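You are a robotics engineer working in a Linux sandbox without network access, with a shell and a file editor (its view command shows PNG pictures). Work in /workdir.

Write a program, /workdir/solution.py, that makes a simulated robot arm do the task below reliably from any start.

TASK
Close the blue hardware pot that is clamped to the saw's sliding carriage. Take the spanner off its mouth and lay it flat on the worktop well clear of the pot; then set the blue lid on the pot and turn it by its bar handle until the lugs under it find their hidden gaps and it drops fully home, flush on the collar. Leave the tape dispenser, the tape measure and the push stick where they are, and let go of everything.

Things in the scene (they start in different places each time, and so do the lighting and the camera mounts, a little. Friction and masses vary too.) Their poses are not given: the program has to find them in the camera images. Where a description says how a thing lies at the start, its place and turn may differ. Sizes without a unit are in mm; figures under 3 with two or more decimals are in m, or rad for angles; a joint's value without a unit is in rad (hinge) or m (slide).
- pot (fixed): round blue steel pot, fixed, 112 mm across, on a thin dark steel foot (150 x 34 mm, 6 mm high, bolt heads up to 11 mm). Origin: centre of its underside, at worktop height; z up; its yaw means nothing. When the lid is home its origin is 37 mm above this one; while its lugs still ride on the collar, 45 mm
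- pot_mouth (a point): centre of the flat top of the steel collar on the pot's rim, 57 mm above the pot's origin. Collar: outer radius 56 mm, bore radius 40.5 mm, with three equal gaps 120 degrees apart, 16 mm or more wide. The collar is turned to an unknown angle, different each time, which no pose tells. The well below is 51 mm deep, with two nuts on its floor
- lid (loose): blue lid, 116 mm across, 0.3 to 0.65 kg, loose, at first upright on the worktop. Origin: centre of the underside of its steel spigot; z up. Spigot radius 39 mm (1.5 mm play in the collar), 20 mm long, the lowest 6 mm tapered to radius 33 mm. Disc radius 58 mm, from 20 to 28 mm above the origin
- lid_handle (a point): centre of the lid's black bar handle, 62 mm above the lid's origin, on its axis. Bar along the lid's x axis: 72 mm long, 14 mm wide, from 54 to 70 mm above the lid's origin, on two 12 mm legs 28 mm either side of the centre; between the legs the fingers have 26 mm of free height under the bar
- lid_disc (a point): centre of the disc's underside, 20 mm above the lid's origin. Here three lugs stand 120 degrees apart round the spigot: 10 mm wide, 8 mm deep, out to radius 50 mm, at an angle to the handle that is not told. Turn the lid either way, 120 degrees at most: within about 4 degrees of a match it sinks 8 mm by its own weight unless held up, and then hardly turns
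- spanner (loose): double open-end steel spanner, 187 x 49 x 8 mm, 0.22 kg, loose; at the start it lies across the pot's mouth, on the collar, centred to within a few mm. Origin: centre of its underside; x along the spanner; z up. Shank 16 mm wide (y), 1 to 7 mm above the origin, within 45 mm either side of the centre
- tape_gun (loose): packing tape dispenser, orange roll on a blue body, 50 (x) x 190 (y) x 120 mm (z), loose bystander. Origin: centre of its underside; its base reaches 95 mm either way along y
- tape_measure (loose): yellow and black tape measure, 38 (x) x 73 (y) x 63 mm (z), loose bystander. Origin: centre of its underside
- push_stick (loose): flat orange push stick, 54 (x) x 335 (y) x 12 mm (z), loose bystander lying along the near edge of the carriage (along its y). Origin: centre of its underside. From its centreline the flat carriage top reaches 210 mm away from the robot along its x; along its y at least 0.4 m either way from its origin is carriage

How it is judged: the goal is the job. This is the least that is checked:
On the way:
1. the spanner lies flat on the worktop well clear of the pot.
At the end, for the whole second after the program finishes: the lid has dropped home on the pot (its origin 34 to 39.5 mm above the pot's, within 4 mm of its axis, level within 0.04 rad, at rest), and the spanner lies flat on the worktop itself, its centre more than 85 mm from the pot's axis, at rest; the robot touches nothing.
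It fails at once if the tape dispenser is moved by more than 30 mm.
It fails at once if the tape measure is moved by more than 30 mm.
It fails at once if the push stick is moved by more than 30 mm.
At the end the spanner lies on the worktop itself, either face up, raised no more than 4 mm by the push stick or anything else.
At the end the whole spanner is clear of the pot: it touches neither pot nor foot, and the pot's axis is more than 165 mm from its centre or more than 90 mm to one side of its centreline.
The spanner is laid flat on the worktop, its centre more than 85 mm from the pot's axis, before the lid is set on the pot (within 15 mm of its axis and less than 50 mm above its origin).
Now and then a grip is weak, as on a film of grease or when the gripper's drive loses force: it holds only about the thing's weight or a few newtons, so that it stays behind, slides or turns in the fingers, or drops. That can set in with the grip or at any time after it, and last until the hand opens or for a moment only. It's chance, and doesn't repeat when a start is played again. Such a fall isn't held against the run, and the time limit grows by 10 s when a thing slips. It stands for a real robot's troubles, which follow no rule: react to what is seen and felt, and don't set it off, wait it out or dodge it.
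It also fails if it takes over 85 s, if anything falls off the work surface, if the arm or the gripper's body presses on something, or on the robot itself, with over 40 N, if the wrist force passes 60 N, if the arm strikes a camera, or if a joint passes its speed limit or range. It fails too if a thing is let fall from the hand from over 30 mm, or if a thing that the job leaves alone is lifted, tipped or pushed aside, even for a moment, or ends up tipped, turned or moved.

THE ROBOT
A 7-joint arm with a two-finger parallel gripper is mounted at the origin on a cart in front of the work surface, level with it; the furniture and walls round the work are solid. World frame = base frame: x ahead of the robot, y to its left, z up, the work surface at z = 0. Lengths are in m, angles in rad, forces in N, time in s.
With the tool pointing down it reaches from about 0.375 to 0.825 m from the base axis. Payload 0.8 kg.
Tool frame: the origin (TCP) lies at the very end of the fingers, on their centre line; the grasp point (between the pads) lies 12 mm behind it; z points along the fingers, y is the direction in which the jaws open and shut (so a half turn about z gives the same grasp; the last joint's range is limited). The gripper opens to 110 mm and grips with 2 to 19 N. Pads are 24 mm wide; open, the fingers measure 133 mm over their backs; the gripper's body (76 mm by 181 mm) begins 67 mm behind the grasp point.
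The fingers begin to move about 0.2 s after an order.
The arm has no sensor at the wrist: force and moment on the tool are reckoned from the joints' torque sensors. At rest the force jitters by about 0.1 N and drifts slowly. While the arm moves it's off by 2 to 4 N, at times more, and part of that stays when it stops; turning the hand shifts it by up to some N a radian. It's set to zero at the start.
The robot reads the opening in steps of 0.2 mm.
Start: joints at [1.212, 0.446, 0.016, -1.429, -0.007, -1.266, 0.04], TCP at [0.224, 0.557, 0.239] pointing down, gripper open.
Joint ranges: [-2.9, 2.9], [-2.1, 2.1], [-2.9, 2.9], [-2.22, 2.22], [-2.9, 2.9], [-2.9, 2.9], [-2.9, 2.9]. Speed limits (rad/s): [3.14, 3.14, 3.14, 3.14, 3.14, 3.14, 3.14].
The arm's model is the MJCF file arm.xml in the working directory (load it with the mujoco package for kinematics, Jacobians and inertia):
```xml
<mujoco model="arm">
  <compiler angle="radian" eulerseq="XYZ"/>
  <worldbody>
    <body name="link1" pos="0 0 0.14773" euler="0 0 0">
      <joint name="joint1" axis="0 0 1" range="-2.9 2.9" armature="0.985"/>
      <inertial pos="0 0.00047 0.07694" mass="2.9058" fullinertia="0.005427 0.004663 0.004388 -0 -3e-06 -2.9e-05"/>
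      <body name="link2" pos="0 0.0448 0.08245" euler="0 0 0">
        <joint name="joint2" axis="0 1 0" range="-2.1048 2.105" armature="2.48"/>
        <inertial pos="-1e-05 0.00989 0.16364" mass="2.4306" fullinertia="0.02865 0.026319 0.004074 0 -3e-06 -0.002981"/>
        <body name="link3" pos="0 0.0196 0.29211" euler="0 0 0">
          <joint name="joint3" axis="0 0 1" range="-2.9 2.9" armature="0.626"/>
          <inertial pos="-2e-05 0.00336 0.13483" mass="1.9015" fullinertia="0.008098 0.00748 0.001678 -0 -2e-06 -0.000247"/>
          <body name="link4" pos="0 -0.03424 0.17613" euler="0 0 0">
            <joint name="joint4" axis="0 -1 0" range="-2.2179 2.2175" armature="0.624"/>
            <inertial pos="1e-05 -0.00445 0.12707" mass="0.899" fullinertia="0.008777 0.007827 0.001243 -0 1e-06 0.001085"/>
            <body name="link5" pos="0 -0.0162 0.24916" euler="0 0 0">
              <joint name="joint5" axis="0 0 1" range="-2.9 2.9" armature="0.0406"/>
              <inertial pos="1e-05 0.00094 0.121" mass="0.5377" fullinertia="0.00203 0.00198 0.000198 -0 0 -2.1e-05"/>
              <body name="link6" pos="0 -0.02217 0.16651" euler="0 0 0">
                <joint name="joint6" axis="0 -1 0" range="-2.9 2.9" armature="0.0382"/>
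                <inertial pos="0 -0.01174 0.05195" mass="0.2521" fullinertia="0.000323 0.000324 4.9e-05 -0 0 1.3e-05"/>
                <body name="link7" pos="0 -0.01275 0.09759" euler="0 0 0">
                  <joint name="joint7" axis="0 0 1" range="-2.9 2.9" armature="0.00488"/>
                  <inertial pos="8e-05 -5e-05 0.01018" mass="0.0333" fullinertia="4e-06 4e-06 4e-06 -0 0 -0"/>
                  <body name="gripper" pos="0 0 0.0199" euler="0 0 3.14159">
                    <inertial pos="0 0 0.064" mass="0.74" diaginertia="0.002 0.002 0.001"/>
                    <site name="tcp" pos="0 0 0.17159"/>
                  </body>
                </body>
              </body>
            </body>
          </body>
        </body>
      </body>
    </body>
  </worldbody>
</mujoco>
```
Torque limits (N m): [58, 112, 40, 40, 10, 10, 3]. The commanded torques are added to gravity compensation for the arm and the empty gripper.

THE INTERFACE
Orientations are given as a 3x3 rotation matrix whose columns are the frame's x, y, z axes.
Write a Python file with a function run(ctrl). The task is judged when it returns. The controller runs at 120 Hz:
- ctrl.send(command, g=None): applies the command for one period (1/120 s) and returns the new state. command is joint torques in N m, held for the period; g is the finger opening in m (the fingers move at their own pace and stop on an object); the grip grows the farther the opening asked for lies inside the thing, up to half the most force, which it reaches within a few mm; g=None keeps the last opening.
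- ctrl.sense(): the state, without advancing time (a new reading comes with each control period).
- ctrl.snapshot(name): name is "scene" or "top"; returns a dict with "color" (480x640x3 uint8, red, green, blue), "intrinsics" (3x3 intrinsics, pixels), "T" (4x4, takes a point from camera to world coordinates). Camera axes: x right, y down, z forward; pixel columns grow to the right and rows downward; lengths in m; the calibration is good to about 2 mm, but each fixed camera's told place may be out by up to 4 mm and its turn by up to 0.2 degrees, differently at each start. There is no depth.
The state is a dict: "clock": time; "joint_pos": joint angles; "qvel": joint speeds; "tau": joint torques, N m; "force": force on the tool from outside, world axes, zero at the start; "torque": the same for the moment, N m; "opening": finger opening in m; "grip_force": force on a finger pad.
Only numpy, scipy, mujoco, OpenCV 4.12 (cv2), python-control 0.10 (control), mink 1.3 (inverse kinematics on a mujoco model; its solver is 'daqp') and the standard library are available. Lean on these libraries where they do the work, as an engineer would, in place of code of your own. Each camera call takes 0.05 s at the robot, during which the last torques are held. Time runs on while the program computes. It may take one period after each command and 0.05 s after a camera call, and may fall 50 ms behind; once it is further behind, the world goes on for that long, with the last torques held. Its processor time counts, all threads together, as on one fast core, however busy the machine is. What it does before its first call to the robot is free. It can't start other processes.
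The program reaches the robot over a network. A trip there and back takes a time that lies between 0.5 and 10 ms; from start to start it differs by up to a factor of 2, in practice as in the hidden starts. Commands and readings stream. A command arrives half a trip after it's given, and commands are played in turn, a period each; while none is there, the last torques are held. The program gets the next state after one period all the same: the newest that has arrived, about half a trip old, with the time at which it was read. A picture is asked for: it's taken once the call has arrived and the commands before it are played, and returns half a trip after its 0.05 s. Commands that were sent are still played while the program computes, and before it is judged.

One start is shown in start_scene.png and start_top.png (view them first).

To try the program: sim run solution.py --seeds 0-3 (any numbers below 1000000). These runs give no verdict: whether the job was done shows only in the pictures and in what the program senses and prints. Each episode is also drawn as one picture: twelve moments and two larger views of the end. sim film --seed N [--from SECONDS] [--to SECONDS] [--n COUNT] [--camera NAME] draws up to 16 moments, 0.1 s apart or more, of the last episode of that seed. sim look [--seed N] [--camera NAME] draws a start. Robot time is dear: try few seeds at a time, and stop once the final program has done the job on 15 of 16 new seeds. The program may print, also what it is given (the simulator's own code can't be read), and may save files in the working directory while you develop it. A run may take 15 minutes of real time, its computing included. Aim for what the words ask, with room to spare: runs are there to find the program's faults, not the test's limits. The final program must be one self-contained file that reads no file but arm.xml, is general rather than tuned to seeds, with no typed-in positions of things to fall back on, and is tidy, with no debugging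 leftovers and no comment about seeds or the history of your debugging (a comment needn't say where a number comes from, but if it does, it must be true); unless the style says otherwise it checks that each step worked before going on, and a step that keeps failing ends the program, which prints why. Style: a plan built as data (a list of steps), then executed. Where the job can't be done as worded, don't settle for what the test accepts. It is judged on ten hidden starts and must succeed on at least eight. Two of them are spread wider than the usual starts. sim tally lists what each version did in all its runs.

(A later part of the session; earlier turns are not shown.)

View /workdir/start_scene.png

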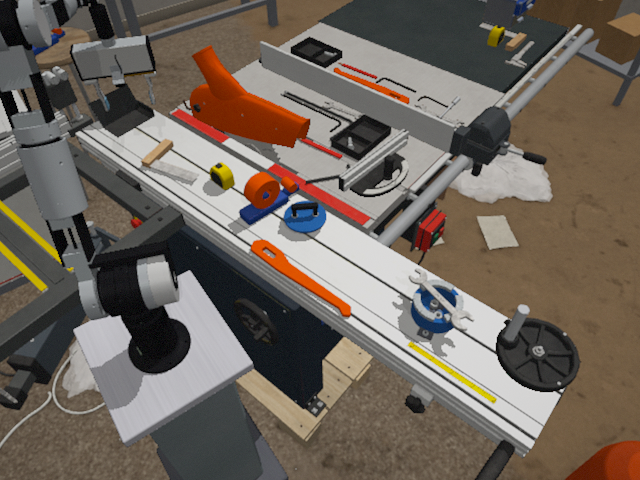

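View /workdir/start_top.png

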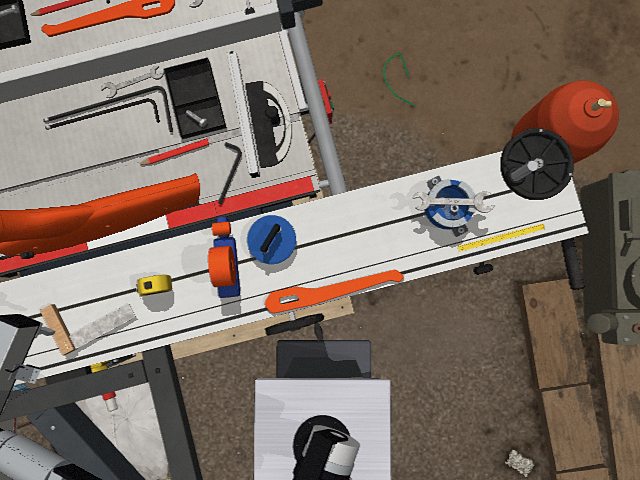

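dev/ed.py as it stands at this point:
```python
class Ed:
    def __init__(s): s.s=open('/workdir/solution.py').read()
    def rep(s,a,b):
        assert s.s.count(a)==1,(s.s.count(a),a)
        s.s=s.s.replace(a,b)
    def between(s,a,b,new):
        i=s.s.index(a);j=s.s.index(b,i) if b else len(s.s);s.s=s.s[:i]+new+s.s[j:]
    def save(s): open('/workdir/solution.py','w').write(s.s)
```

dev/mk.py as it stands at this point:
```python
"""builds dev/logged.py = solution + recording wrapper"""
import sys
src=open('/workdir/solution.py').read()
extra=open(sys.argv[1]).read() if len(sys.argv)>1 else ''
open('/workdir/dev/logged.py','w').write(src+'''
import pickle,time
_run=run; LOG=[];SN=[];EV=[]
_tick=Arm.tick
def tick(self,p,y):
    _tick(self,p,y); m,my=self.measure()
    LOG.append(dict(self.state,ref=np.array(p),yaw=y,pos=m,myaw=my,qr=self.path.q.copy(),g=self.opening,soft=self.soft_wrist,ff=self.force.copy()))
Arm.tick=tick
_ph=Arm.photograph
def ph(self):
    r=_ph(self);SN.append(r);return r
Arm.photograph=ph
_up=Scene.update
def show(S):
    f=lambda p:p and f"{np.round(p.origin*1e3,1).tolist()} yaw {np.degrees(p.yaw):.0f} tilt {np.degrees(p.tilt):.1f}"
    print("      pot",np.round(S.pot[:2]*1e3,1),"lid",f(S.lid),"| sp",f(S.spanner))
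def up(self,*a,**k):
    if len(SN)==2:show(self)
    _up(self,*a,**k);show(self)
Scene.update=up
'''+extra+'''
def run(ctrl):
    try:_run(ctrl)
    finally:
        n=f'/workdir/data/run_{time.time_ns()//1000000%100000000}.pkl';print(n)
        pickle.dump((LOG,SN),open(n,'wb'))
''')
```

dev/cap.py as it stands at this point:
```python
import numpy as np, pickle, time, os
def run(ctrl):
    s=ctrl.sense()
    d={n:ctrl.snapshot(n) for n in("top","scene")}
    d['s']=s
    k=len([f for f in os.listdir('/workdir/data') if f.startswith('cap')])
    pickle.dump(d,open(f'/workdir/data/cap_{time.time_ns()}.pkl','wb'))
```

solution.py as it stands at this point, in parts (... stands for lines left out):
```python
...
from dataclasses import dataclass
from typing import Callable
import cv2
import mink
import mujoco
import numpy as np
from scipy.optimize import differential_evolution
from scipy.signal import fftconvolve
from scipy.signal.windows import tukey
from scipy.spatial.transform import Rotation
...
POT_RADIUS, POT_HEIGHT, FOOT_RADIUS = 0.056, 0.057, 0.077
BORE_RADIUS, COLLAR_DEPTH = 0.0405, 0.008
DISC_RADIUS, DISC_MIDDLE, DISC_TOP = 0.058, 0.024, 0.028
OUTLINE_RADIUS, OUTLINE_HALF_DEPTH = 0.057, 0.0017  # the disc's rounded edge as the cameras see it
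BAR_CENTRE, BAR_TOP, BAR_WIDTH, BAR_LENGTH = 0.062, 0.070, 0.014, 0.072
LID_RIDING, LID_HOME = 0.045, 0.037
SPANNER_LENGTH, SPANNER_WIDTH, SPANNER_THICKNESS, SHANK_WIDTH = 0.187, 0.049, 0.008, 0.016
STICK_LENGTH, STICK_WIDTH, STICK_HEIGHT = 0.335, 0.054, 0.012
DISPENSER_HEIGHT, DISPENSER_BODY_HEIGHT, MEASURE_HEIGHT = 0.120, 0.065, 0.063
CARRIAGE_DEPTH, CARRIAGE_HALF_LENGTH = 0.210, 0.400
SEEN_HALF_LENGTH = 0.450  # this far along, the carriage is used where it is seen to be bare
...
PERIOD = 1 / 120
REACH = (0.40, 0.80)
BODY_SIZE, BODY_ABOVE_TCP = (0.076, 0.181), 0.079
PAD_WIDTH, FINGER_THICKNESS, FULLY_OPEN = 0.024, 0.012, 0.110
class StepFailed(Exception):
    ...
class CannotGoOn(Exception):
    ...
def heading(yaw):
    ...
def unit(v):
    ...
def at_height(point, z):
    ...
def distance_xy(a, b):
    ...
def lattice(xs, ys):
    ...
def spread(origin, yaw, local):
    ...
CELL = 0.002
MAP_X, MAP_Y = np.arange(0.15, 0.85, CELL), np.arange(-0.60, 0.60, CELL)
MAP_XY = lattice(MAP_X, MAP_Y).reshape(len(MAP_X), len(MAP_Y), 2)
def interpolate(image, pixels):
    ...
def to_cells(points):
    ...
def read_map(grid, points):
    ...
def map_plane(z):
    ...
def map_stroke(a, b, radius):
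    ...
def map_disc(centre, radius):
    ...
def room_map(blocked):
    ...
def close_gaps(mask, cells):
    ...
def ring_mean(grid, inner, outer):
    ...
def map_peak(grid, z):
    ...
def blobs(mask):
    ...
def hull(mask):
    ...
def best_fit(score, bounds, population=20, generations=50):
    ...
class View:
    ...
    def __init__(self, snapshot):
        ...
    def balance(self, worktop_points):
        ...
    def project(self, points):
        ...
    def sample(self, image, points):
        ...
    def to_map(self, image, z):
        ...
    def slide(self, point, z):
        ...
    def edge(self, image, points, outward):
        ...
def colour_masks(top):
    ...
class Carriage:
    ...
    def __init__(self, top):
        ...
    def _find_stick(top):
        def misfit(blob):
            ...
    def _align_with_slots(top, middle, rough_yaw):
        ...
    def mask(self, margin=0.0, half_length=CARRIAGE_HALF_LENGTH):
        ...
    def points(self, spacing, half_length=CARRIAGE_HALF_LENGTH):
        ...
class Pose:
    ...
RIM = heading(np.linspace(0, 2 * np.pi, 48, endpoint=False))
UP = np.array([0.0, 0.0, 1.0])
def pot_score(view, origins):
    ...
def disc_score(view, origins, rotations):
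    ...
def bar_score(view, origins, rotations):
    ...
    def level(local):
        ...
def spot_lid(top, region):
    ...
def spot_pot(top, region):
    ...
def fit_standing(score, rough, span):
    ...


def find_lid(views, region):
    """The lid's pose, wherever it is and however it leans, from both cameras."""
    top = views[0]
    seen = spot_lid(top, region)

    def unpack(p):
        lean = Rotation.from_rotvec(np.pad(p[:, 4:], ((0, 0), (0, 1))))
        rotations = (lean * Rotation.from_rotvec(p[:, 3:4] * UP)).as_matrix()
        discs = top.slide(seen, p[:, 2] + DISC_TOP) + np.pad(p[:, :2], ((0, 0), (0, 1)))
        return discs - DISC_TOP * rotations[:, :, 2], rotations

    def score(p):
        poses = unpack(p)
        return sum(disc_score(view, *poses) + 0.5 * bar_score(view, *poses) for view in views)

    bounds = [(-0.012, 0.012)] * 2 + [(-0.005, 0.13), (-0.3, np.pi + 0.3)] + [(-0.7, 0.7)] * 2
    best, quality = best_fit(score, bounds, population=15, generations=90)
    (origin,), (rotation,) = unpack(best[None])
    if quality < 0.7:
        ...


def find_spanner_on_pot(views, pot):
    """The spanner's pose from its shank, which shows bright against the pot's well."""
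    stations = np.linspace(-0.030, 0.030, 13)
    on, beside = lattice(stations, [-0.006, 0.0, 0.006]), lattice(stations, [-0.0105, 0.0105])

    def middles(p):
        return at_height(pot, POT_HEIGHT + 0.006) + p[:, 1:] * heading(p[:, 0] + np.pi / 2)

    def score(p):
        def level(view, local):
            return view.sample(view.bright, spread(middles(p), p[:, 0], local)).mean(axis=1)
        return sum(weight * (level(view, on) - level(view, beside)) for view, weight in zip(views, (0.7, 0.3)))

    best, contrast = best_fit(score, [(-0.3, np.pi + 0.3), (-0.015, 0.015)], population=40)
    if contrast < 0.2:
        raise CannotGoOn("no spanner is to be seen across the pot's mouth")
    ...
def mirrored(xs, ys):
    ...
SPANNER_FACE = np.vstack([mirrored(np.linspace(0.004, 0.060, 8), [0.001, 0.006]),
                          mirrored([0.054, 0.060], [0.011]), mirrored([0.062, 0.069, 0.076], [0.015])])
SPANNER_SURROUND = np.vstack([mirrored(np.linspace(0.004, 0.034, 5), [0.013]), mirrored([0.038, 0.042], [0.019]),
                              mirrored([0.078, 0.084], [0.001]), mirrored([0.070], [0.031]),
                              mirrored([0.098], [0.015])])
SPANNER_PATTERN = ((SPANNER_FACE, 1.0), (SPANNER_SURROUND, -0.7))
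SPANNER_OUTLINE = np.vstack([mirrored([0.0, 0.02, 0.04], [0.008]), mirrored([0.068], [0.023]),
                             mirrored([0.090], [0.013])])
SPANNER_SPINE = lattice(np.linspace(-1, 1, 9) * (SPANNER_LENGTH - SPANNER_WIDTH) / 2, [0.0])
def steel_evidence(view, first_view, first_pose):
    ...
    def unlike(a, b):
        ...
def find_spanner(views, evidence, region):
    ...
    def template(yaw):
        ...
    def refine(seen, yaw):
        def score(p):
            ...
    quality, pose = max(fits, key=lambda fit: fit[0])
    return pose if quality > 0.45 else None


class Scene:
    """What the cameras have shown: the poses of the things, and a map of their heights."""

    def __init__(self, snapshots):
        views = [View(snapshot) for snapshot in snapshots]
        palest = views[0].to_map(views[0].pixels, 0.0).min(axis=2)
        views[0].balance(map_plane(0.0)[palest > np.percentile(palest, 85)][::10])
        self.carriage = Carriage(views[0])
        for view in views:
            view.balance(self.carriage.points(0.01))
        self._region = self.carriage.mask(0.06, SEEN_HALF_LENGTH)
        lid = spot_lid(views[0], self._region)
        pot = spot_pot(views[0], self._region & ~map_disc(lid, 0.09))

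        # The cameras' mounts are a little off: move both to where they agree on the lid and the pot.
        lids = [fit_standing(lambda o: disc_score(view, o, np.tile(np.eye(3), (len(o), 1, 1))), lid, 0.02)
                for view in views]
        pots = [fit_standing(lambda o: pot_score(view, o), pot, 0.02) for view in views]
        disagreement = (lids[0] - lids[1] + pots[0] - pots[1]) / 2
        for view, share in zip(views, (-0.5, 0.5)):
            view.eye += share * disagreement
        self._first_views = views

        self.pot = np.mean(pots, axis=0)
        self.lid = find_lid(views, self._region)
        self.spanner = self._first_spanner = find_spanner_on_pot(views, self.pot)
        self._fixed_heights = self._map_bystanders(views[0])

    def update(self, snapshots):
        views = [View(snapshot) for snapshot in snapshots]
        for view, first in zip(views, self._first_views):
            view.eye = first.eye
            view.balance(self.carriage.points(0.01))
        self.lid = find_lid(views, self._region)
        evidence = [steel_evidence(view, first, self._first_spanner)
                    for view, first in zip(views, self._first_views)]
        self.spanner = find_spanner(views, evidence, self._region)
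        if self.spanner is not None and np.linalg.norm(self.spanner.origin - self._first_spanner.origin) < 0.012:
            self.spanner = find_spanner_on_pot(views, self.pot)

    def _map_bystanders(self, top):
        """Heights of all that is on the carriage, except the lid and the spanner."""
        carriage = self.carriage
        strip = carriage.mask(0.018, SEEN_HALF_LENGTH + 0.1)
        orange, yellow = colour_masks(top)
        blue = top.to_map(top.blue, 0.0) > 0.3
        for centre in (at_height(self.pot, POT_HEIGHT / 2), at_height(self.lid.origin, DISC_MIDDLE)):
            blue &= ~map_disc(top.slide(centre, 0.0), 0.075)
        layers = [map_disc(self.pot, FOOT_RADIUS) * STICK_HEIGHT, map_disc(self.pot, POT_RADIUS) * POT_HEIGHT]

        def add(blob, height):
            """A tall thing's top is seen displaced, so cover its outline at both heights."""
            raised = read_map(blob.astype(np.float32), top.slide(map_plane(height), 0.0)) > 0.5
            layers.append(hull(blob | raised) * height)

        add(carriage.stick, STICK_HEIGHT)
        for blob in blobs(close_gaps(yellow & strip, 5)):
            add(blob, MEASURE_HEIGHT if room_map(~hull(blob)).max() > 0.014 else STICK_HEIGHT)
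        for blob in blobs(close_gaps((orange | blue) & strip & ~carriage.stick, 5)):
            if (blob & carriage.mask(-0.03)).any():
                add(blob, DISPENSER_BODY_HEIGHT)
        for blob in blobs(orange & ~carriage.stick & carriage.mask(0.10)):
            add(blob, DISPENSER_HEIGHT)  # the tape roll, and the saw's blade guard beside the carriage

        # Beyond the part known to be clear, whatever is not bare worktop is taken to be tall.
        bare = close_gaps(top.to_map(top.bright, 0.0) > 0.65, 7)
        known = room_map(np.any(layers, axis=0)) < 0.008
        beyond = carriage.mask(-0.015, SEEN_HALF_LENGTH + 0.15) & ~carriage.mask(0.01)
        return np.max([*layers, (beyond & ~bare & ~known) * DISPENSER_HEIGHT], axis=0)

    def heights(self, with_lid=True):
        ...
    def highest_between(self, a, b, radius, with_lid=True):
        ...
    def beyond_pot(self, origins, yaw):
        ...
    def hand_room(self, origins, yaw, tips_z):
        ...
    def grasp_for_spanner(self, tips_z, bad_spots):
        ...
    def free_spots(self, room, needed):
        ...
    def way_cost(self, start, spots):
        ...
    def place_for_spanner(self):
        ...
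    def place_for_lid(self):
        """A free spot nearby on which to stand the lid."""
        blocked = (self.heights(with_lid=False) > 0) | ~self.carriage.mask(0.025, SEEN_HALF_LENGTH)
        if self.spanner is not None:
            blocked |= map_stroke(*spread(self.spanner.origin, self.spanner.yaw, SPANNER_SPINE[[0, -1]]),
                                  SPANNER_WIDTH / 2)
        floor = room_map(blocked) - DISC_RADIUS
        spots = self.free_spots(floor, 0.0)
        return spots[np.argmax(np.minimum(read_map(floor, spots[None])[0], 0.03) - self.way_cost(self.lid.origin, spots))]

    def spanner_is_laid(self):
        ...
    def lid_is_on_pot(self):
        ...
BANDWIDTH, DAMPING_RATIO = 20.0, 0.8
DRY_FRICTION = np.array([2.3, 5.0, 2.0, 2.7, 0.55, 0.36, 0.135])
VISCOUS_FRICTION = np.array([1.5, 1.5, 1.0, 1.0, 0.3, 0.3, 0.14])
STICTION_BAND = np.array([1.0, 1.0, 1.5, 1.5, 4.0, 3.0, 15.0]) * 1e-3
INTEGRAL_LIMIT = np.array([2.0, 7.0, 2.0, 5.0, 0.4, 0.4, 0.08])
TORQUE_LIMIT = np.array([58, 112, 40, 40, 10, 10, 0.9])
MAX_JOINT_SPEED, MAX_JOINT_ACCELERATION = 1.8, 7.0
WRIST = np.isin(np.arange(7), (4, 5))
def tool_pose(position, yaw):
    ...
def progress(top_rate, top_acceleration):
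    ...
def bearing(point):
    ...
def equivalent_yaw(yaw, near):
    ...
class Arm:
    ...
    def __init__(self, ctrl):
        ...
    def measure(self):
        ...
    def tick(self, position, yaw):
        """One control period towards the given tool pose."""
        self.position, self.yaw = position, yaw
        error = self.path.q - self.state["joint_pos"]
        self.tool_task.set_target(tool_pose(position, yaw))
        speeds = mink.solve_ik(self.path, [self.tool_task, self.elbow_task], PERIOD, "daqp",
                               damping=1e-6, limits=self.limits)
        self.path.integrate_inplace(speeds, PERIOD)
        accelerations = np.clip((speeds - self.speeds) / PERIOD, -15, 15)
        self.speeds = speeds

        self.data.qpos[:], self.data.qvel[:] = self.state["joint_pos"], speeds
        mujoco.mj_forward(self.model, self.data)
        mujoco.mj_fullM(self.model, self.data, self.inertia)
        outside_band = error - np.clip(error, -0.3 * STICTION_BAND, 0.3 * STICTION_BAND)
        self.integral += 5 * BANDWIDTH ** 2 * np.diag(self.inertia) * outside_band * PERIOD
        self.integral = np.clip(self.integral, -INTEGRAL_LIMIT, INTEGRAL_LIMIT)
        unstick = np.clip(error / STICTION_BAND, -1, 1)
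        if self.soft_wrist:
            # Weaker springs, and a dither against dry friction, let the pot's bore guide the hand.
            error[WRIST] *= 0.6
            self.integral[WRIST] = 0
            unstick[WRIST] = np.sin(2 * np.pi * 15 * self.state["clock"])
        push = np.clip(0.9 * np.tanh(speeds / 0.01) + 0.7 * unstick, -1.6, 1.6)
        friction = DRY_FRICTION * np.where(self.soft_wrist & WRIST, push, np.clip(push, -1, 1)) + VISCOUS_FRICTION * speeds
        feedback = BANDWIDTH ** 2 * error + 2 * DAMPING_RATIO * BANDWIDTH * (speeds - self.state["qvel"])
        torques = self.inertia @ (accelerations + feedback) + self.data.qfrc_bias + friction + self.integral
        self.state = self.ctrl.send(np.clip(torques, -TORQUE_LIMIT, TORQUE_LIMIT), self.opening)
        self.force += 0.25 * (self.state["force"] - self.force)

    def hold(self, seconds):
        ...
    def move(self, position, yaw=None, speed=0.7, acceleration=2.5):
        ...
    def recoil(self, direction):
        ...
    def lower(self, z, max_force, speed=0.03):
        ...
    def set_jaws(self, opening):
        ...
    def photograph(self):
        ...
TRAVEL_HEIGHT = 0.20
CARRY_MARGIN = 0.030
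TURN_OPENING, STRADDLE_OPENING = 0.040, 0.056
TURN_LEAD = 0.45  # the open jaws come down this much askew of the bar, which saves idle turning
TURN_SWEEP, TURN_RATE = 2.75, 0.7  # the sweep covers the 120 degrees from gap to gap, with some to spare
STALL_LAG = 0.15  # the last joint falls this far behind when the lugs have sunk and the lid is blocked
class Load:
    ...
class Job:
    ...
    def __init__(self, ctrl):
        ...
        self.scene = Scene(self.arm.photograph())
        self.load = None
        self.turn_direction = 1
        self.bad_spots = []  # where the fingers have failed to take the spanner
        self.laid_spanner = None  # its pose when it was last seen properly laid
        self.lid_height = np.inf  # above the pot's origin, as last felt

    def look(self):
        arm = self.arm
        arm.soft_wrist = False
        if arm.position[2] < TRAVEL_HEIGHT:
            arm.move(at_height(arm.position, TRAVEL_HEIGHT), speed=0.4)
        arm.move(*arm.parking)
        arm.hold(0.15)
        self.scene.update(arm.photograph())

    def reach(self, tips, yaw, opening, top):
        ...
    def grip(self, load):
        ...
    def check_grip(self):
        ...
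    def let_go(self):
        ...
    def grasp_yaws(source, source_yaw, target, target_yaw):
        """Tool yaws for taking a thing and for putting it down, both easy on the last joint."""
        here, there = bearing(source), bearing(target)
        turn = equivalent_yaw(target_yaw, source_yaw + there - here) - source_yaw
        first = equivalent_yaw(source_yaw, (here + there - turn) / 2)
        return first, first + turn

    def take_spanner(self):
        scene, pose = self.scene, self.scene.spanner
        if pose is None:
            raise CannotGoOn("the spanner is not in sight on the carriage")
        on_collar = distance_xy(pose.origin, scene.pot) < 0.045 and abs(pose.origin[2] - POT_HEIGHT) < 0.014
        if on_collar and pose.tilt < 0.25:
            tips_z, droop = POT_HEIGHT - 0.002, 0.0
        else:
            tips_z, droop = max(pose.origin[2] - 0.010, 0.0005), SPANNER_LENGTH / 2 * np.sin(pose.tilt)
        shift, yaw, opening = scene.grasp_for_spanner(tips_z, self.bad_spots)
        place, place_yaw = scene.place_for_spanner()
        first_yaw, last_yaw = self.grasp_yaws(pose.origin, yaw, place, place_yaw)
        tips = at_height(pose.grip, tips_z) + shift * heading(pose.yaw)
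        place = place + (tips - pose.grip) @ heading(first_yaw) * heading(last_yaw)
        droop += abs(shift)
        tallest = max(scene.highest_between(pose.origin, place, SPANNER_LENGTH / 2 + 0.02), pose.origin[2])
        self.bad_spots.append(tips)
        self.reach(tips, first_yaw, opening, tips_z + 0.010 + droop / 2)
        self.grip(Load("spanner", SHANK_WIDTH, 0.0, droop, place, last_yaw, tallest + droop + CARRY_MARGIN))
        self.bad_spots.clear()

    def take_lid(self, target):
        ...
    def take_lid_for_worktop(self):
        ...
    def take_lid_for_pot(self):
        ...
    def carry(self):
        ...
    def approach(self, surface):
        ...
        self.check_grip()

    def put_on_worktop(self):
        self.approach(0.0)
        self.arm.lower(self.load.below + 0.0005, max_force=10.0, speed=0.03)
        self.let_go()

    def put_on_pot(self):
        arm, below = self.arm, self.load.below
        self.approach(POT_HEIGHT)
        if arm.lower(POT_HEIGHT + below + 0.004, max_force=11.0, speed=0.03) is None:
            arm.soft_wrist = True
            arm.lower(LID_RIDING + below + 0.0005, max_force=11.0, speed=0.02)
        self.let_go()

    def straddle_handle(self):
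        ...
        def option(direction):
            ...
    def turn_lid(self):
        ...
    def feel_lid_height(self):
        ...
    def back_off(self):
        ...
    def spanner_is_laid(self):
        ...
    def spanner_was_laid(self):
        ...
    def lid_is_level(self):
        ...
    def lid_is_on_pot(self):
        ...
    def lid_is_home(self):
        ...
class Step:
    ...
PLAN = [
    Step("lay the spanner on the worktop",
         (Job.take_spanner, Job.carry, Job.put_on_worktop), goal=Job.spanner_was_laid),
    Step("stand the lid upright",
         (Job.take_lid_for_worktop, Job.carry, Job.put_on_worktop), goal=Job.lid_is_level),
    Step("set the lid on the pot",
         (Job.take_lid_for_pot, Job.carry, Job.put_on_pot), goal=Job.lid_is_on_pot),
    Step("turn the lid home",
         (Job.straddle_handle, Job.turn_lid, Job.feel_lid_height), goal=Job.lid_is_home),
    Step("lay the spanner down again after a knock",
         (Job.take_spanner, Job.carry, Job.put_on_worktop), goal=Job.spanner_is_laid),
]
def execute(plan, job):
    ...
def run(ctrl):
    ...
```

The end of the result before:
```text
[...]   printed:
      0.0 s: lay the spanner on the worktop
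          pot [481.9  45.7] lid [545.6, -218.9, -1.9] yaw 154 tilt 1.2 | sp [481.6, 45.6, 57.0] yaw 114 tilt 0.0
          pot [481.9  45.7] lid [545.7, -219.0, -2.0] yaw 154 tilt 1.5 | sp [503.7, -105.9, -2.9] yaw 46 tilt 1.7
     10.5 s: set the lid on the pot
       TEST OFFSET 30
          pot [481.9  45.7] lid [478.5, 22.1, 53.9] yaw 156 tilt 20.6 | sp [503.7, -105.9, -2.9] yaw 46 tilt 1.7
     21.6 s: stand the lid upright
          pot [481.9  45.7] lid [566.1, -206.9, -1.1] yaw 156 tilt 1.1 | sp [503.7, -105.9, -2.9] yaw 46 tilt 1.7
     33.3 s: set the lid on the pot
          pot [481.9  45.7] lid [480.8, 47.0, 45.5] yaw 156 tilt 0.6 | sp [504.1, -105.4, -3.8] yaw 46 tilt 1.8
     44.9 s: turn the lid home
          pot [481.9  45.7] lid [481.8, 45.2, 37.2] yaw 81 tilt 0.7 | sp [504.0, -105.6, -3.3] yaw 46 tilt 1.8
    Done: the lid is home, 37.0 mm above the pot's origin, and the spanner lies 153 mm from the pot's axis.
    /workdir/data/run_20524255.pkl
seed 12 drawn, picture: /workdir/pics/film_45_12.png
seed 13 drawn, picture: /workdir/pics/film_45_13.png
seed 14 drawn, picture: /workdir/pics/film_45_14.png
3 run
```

```bash
cd /workdir/dev; python - <<'E'
from ed import Ed
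e=Ed()
e.rep('''        return spots[np.argmax(np.minimum(read_map(floor, spots[None])[0], 0.03) - self.way_cost(self.lid.origin, spots))]
''','''        merit = np.minimum(read_map(floor, spots[None])[0], 0.03) - self.way_cost(self.lid.origin, spots)
        return spots[np.argmax(merit)]
''')
e.between("        push = np.clip(0.9","        feedback =",'''        push = 0.9 * np.tanh(speeds / 0.01) + 0.7 * unstick
        push = np.where(self.soft_wrist & WRIST, push, np.clip(push, -1, 1))
        friction = DRY_FRICTION * push + VISCOUS_FRICTION * speeds
''')
e.rep('''    def unpack(p):
        lean''','''    def unpack(p):
        """Each row is a shift off the top camera's line of sight, a height, a yaw and a lean."""
        lean''')
e.rep('''    def middles(p):
''','''    def middles(p):
        """Each row is a yaw and a sideways shift from the pot's axis."""
''')
e.rep('''        def score(p):
            centres''','''        def score(p):
            """Each row is a shift off the top camera's line of sight, a height, a yaw and a pitch."""
            centres''')
e.rep('''    def update(self, snapshots):
''','''    def update(self, snapshots):
        """Find the lid and the spanner again in new pictures."""
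''')
e.rep('''    def __init__(self, snapshots):
        views = [View(snapshot) for snapshot in snapshots]
''','''    def __init__(self, snapshots):
        """`snapshots` are the top camera's picture and the scene camera's, in that order."""
        views = [View(snapshot) for snapshot in snapshots]
''')
e.rep('''"""Heights of all that is on the carriage,''','''"""Heights of all that is on or beside the carriage,''')
e.rep('''    def take_spanner(self):
''','''    def take_spanner(self):
        """Choose a place for the spanner, then grip its shank, on the pot or wherever it has fallen."""
''')
e.rep('''    def put_on_pot(self):
''','''    def put_on_pot(self):
        """Lower the lid until its lugs are on the collar, letting its taper centre it, and let go."""
''')
e.rep('''    def look(self):
''','''    def look(self):
        """Go back to where the arm started, out of the cameras' way, and update the scene."""
''')
e.save()
E
cd ..; awk 'length>120' solution.py; md5sum solution.py; sim run solution.py --seeds 100-103
```

```text
69ee9f93c667835cc320b6150ad31b19  solution.py
seed 100: ran (39.09 s, 2.34 s of it while the program computed)
  peaks (forces smoothed over 0.04 s; joint_speed as a share of its limit): {'wrist_N': 5.74, 'joint_speed': 0.57}
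  printed:
      0.0 s: lay the spanner on the worktop
     11.7 s: set the lid on the pot
     25.5 s: turn the lid home
    Done: the lid is home, 37.1 mm above the pot's origin, and the spanner lies 123 mm from the pot's axis.
seed 101: ran (36.45 s, 1.81 s of it while the program computed)
  peaks (forces smoothed over 0.04 s; joint_speed as a share of its limit): {'wrist_N': 7.11, 'joint_speed': 0.56}
  printed:
      0.0 s: lay the spanner on the worktop
     11.0 s: set the lid on the pot
     22.8 s: turn the lid home
    Done: the lid is home, 37.0 mm above the pot's origin, and the spanner lies 167 mm from the pot's axis.
seed 102: ran (38.13 s, 2.31 s of it while the program computed)
  peaks (forces smoothed over 0.04 s; joint_speed as a share of its limit): {'wrist_N': 7.97, 'joint_speed': 0.57}
  printed:
      0.0 s: lay the spanner on the worktop
     12.0 s: set the lid on the pot
     23.5 s: turn the lid home
    Done: the lid is home, 37.0 mm above the pot's origin, and the spanner lies 415 mm from the pot's axis.
seed 103: ran (39.08 s, 1.97 s of it while the program computed)
  peaks (forces smoothed over 0.04 s; joint_speed as a share of its limit): {'wrist_N': 4.3, 'joint_speed': 0.57}
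  printed:
      0.0 s: lay the spanner on the worktop
     11.7 s: set the lid on the pot
     25.1 s: turn the lid home
    Done: the lid is home, 37.1 mm above the pot's origin, and the spanner lies 148 mm from the pot's axis.
seed 100 drawn, picture: /workdir/pics/film_49_100.png
seed 101 drawn, picture: /workdir/pics/film_49_101.png
seed 102 drawn, picture: /workdir/pics/film_49_102.png
seed 103 drawn, picture: /workdir/pics/film_49_103.png
4 run
```

```bash
cd /workdir; cat > dev/cmp.py <<'E'
import sys,glob,cv2,numpy as np,subprocess,re
rows=[]
for s in sys.argv[1:]:
    out=subprocess.run(['sim','look','--seed',s,'--camera','top'],capture_output=True,text=True).stdout
    a=cv2.imread(re.search(r'/\S+png',out).group())
    f=cv2.imread(sorted(glob.glob(f'/workdir/pics/film_*_{s}.png'))[-1])
    b=cv2.resize(f[675:,:600],(640,480),interpolation=cv2.INTER_CUBIC);c=cv2.resize(f[675:,600:],(640,480),interpolation=cv2.INTER_CUBIC)
    d=cv2.absdiff(cv2.GaussianBlur(a,(0,0),1),cv2.GaussianBlur(b,(0,0),1))
    z=lambda im:cv2.resize(im,None,fx=1.4,fy=1.4)
    rows.append(np.hstack([z(b[130:360,110:570]),z(np.clip(d[130:360,110:570].astype(int)*3,0,255).astype('u1')),z(c[150:380,130:590])]))
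cv2.imwrite('/workdir/pics/z.png',np.vstack(rows))
E
python dev/cmp.py 100 101 102 103
```

View /workdir/pics/z.png

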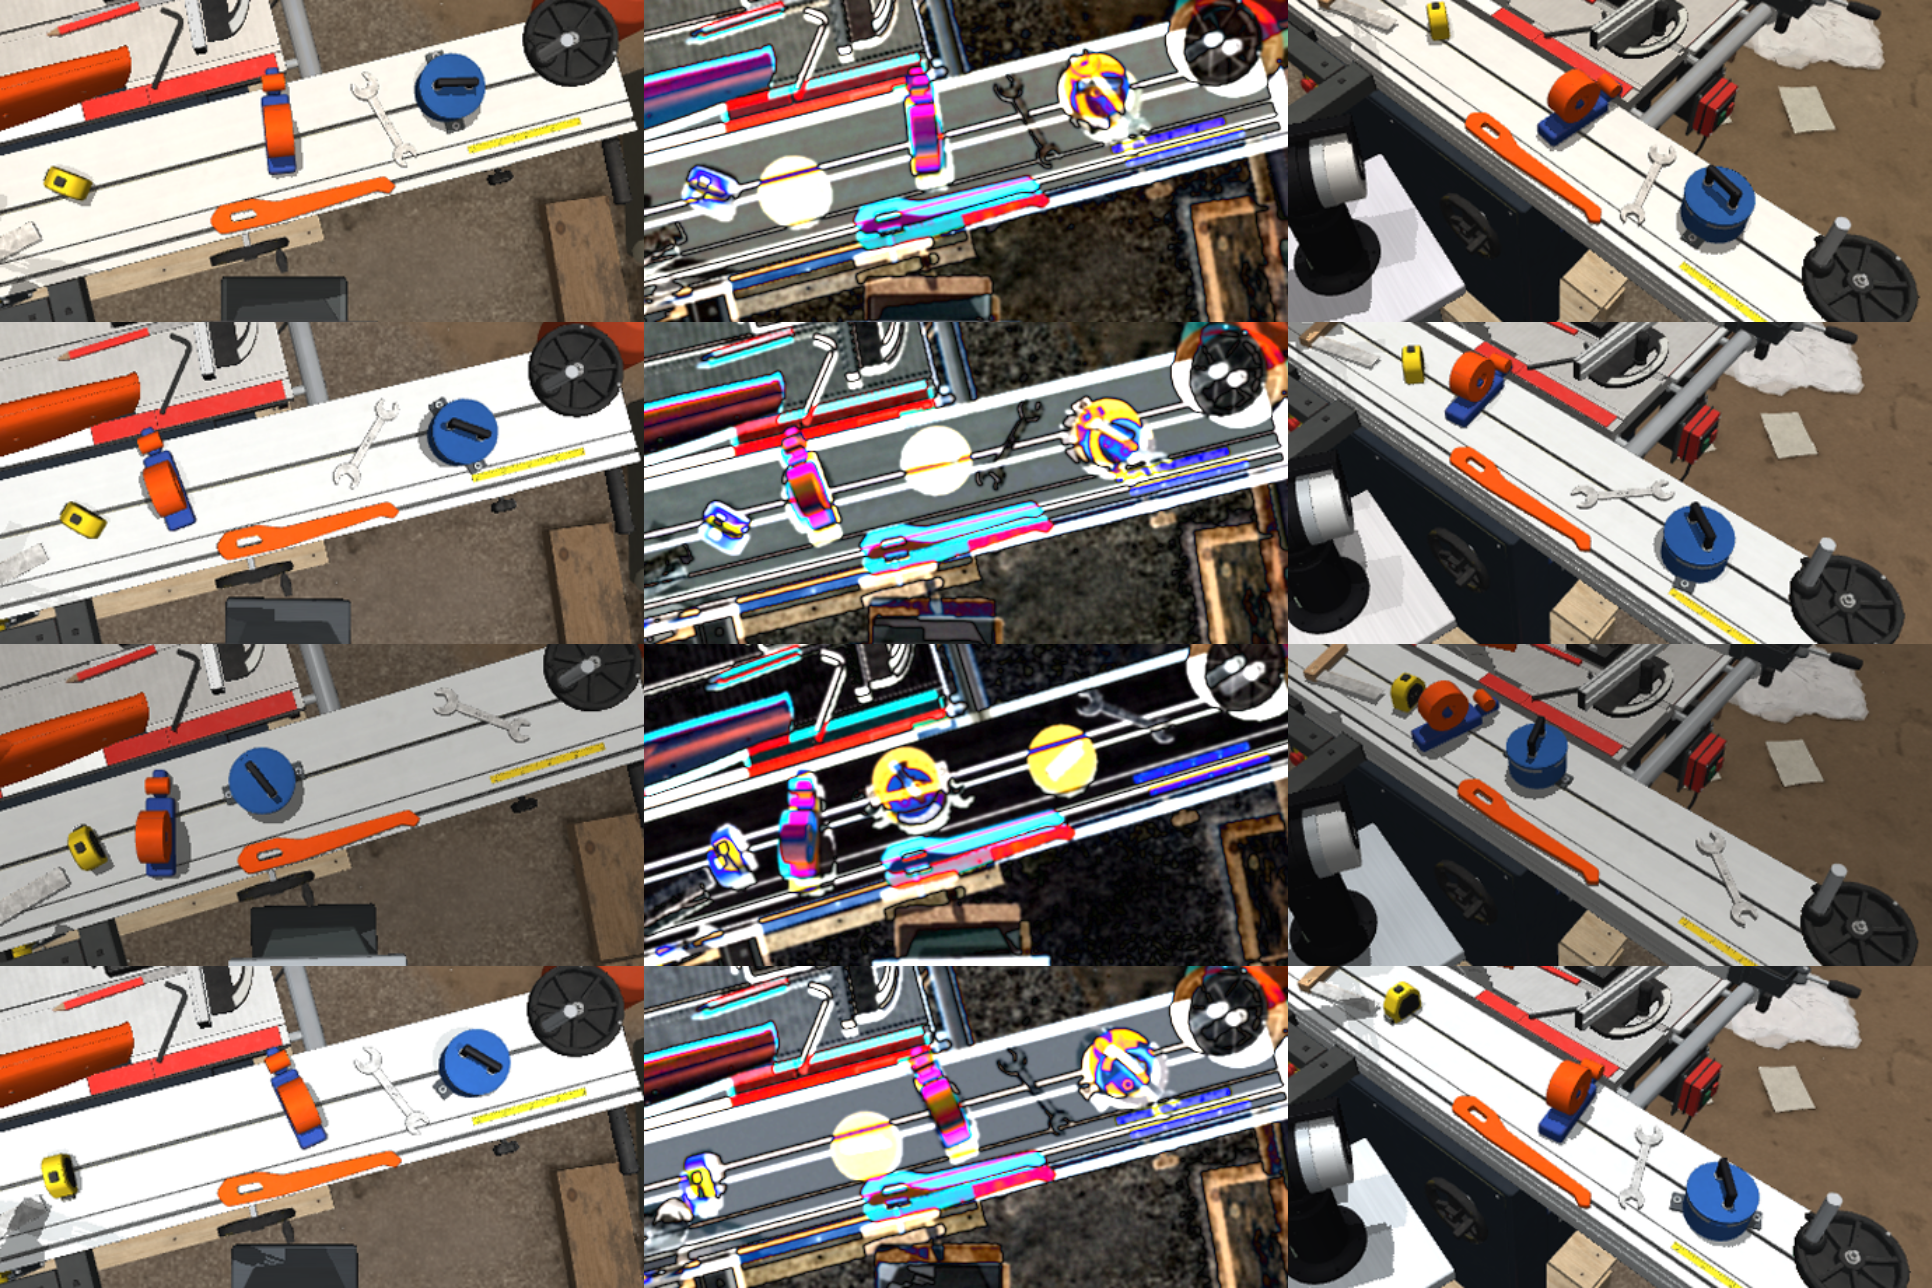

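```bash
cd /workdir; cat > dev/cmp.py <<'E'
import sys,glob,cv2,numpy as np
rows=[]
for s in sys.argv[1:]:
    f=cv2.imread(sorted(glob.glob(f'/workdir/pics/film_*_{s}.png'))[-1])
    d=cv2.absdiff(f[:225,:300],f[450:675,900:1200])[60:190,70:270]
    d=cv2.resize(np.clip(d.astype(int)*3,0,255).astype('u1'),(338,220))
    t=np.hstack([f[675+120:675+340,100:520],d]);cv2.putText(t,s,(4,18),0,.6,(0,255,0),2);rows.append(t)
cv2.imwrite('/workdir/pics/z.png',np.vstack([np.hstack(rows[i:i+2]) for i in range(0,len(rows),2)]))
E
sim run solution.py --seeds 104-107 | grep -v drawn; python dev/cmp.py $(seq 100 107)
```

View /workdir/pics/z.png

```text
seed 104: ran (37.76 s, 2.17 s of it while the program computed)
  peaks (forces smoothed over 0.04 s; joint_speed as a share of its limit): {'wrist_N': 7.27, 'joint_speed': 0.57}
  printed:
      0.0 s: lay the spanner on the worktop
     11.3 s: set the lid on the pot
     24.4 s: turn the lid home
    Done: the lid is home, 37.0 mm above the pot's origin, and the spanner lies 153 mm from the pot's axis.
seed 105: ran (38.41 s, 2.73 s of it while the program computed)
  peaks (forces smoothed over 0.04 s; joint_speed as a share of its limit): {'wrist_N': 6.89, 'joint_speed': 0.54}
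  printed:
      0.0 s: lay the spanner on the worktop
     10.4 s: set the lid on the pot
     22.3 s: turn the lid home
    Done: the lid is home, 37.0 mm above the pot's origin, and the spanner lies 206 mm from the pot's axis.
seed 106: ran (40.23 s, 2.78 s of it while the program computed)
  peaks (forces smoothed over 0.04 s; joint_speed as a share of its limit): {'wrist_N': 7.03, 'joint_speed': 0.57}
  printed:
      0.0 s: lay the spanner on the worktop
     12.1 s: set the lid on the pot
     24.9 s: turn the lid home
    Done: the lid is home, 37.0 mm above the pot's origin, and the spanner lies 170 mm from the pot's axis.
seed 107: ran (38.69 s, 3.27 s of it while the program computed)
  peaks (forces smoothed over 0.04 s; joint_speed as a share of its limit): {'wrist_N': 7.22, 'joint_speed': 0.53}
  printed:
      0.0 s: lay the spanner on the worktop
     11.8 s: set the lid on the pot
     23.2 s: turn the lid home
    Done: the lid is home, 37.0 mm above the pot's origin, and the spanner lies 162 mm from the pot's axis.
4 run
```

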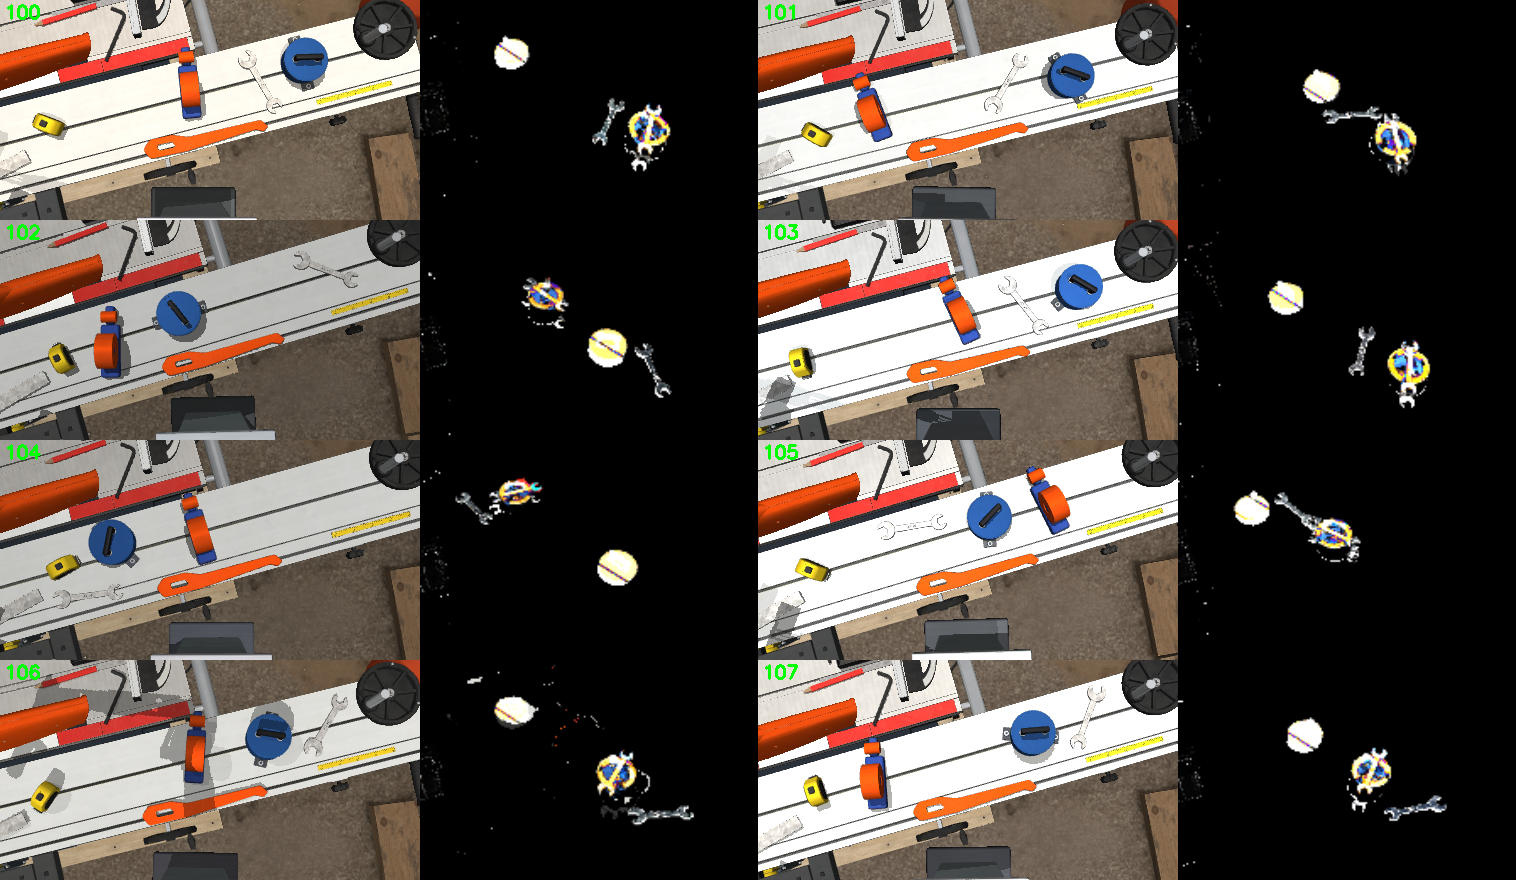

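```bash
cd /workdir; sim run solution.py --seeds 108-111 | grep -v drawn; sim run solution.py --seeds 112-115 | grep -v drawn; python dev/cmp.py $(seq 108 115)
```

View /workdir/pics/z.png

```text
seed 108: ran (42.88 s, 2.88 s of it while the program computed)
  peaks (forces smoothed over 0.04 s; joint_speed as a share of its limit): {'wrist_N': 6.96, 'joint_speed': 0.57}
  printed:
      0.0 s: lay the spanner on the worktop
      5.9 s: the spanner slipped out of the fingers
      8.8 s: lay the spanner on the worktop
     19.2 s: set the lid on the pot
     29.9 s: turn the lid home
    Done: the lid is home, 37.0 mm above the pot's origin, and the spanner lies 156 mm from the pot's axis.
seed 109: ran (40.3 s, 2.2 s of it while the program computed)
  peaks (forces smoothed over 0.04 s; joint_speed as a share of its limit): {'wrist_N': 6.92, 'joint_speed': 0.57}
  printed:
      0.0 s: lay the spanner on the worktop
     12.6 s: set the lid on the pot
     25.1 s: turn the lid home
    Done: the lid is home, 37.1 mm above the pot's origin, and the spanner lies 497 mm from the pot's axis.
seed 110: ran (13.56 s, 1.1 s of it while the program computed)
  peaks (forces smoothed over 0.04 s; joint_speed as a share of its limit): {'wrist_N': 3.17, 'joint_speed': 0.55}
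  printed:
      0.0 s: lay the spanner on the worktop
     11.7 s: lay the spanner on the worktop
    Stopped: the spanner lies where the fingers cannot get at it.
seed 111: ran (1.96 s, 0.54 s of it while the program computed)
  peaks (forces smoothed over 0.04 s; joint_speed as a share of its limit): {'wrist_N': 0.03, 'joint_speed': 0.0}
  printed:
      0.0 s: lay the spanner on the worktop
    Stopped: there is no free place on the carriage.
4 run
seed 112: ran (39.2 s, 2.63 s of it while the program computed)
  peaks (forces smoothed over 0.04 s; joint_speed as a share of its limit): {'wrist_N': 8.19, 'joint_speed': 0.57}
  printed:
      0.0 s: lay the spanner on the worktop
     12.0 s: set the lid on the pot
     24.9 s: turn the lid home
    Done: the lid is home, 37.0 mm above the pot's origin, and the spanner lies 325 mm from the pot's axis.
seed 113: ran (37.64 s, 2.87 s of it while the program computed)
  peaks (forces smoothed over 0.04 s; joint_speed as a share of its limit): {'wrist_N': 7.68, 'joint_speed': 0.57}
  printed:
      0.0 s: lay the spanner on the worktop
     10.9 s: set the lid on the pot
     22.6 s: turn the lid home
    Done: the lid is home, 37.0 mm above the pot's origin, and the spanner lies 178 mm from the pot's axis.
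seed 114: ran (37.61 s, 3.04 s of it while the program computed)
  peaks (forces smoothed over 0.04 s; joint_speed as a share of its limit): {'wrist_N': 7.62, 'joint_speed': 0.56}
  printed:
      0.0 s: lay the spanner on the worktop
     11.4 s: set the lid on the pot
     22.8 s: turn the lid home
    Done: the lid is home, 37.0 mm above the pot's origin, and the spanner lies 157 mm from the pot's axis.
seed 115: ran (34.75 s, 2.07 s of it while the program computed)
  peaks (forces smoothed over 0.04 s; joint_speed as a share of its limit): {'wrist_N': 8.89, 'joint_speed': 0.54}
  printed:
      0.0 s: lay the spanner on the worktop
     10.7 s: set the lid on the pot
     22.3 s: turn the lid home
    Done: the lid is home, 37.0 mm above the pot's origin, and the spanner lies 178 mm from the pot's axis.
4 run
```

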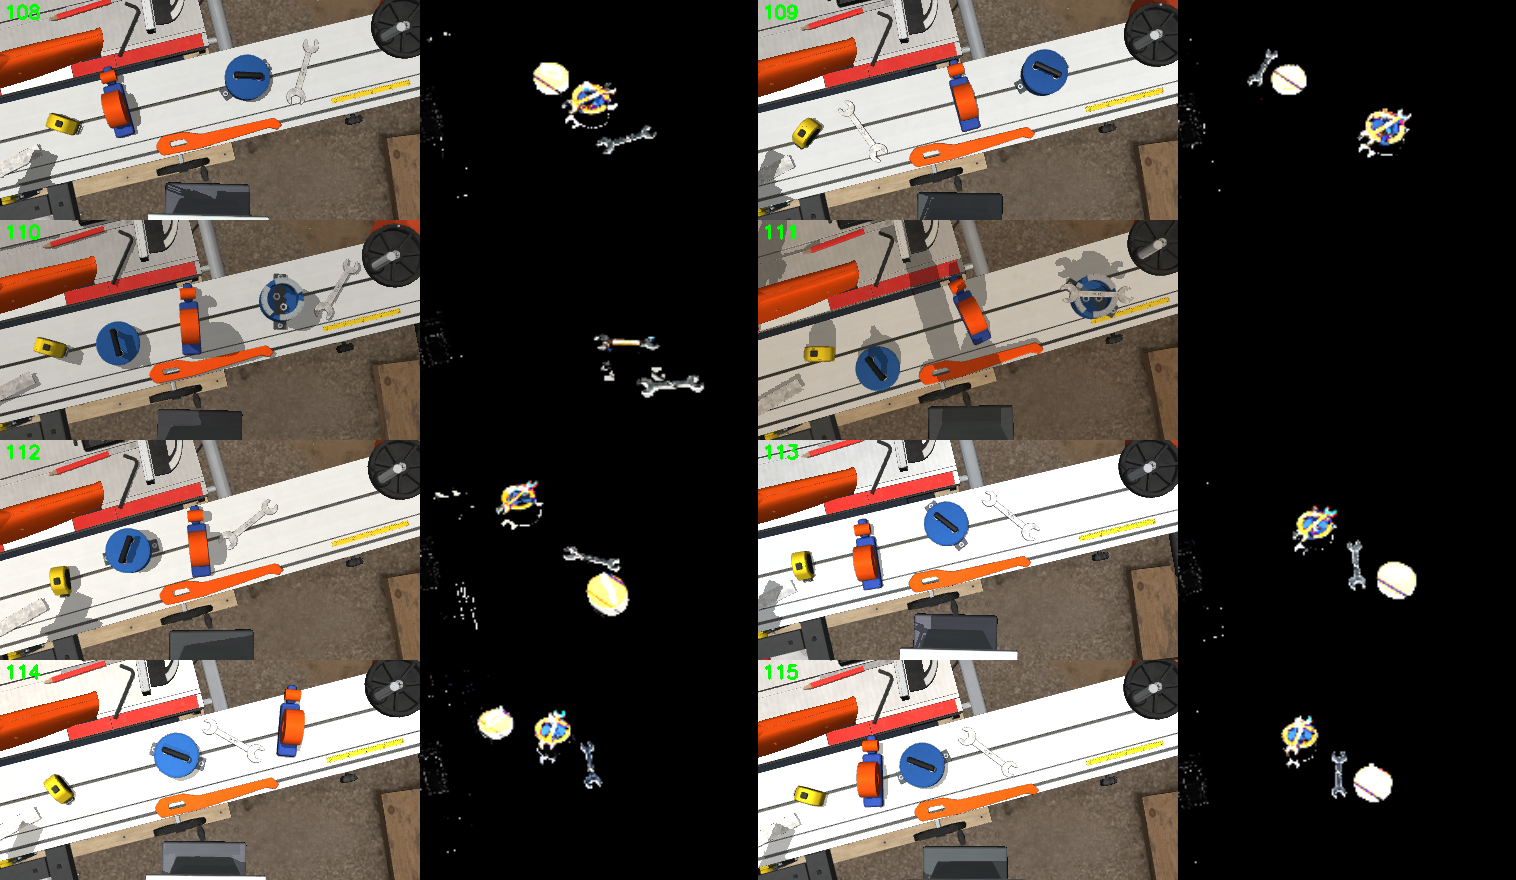

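```bash
cd /workdir; python dev/mk.py; sim run dev/logged.py --seeds 110-111 | grep -v drawn; sim run dev/cap.py --seeds 200-259 | grep -c ran; ls data | grep -c cap_
```

```text
seed 110: ran (13.6 s, 1.14 s of it while the program computed)
  peaks (forces smoothed over 0.04 s; joint_speed as a share of its limit): {'wrist_N': 3.16, 'joint_speed': 0.55}
  printed:
      0.0 s: lay the spanner on the worktop
          pot [ 528.2 -203.9] lid [402.8, 223.6, -1.3] yaw -165 tilt 1.0 | sp [529.1, -202.8, 57.0] yaw 143 tilt 0.0
          pot [ 528.2 -203.9] lid [402.7, 223.7, -1.5] yaw 16 tilt 1.1 | sp [474.0, 472.7, 56.8] yaw 104 tilt 11.6
     11.7 s: lay the spanner on the worktop
    Stopped: the spanner lies where the fingers cannot get at it.
    /workdir/data/run_21168437.pkl
seed 111: ran (1.8 s, 0.38 s of it while the program computed)
  peaks (forces smoothed over 0.04 s; joint_speed as a share of its limit): {'wrist_N': 0.03, 'joint_speed': 0.0}
  printed:
      0.0 s: lay the spanner on the worktop
    Stopped: there is no free place on the carriage.
    /workdir/data/run_21142201.pkl
2 run
60
84
```

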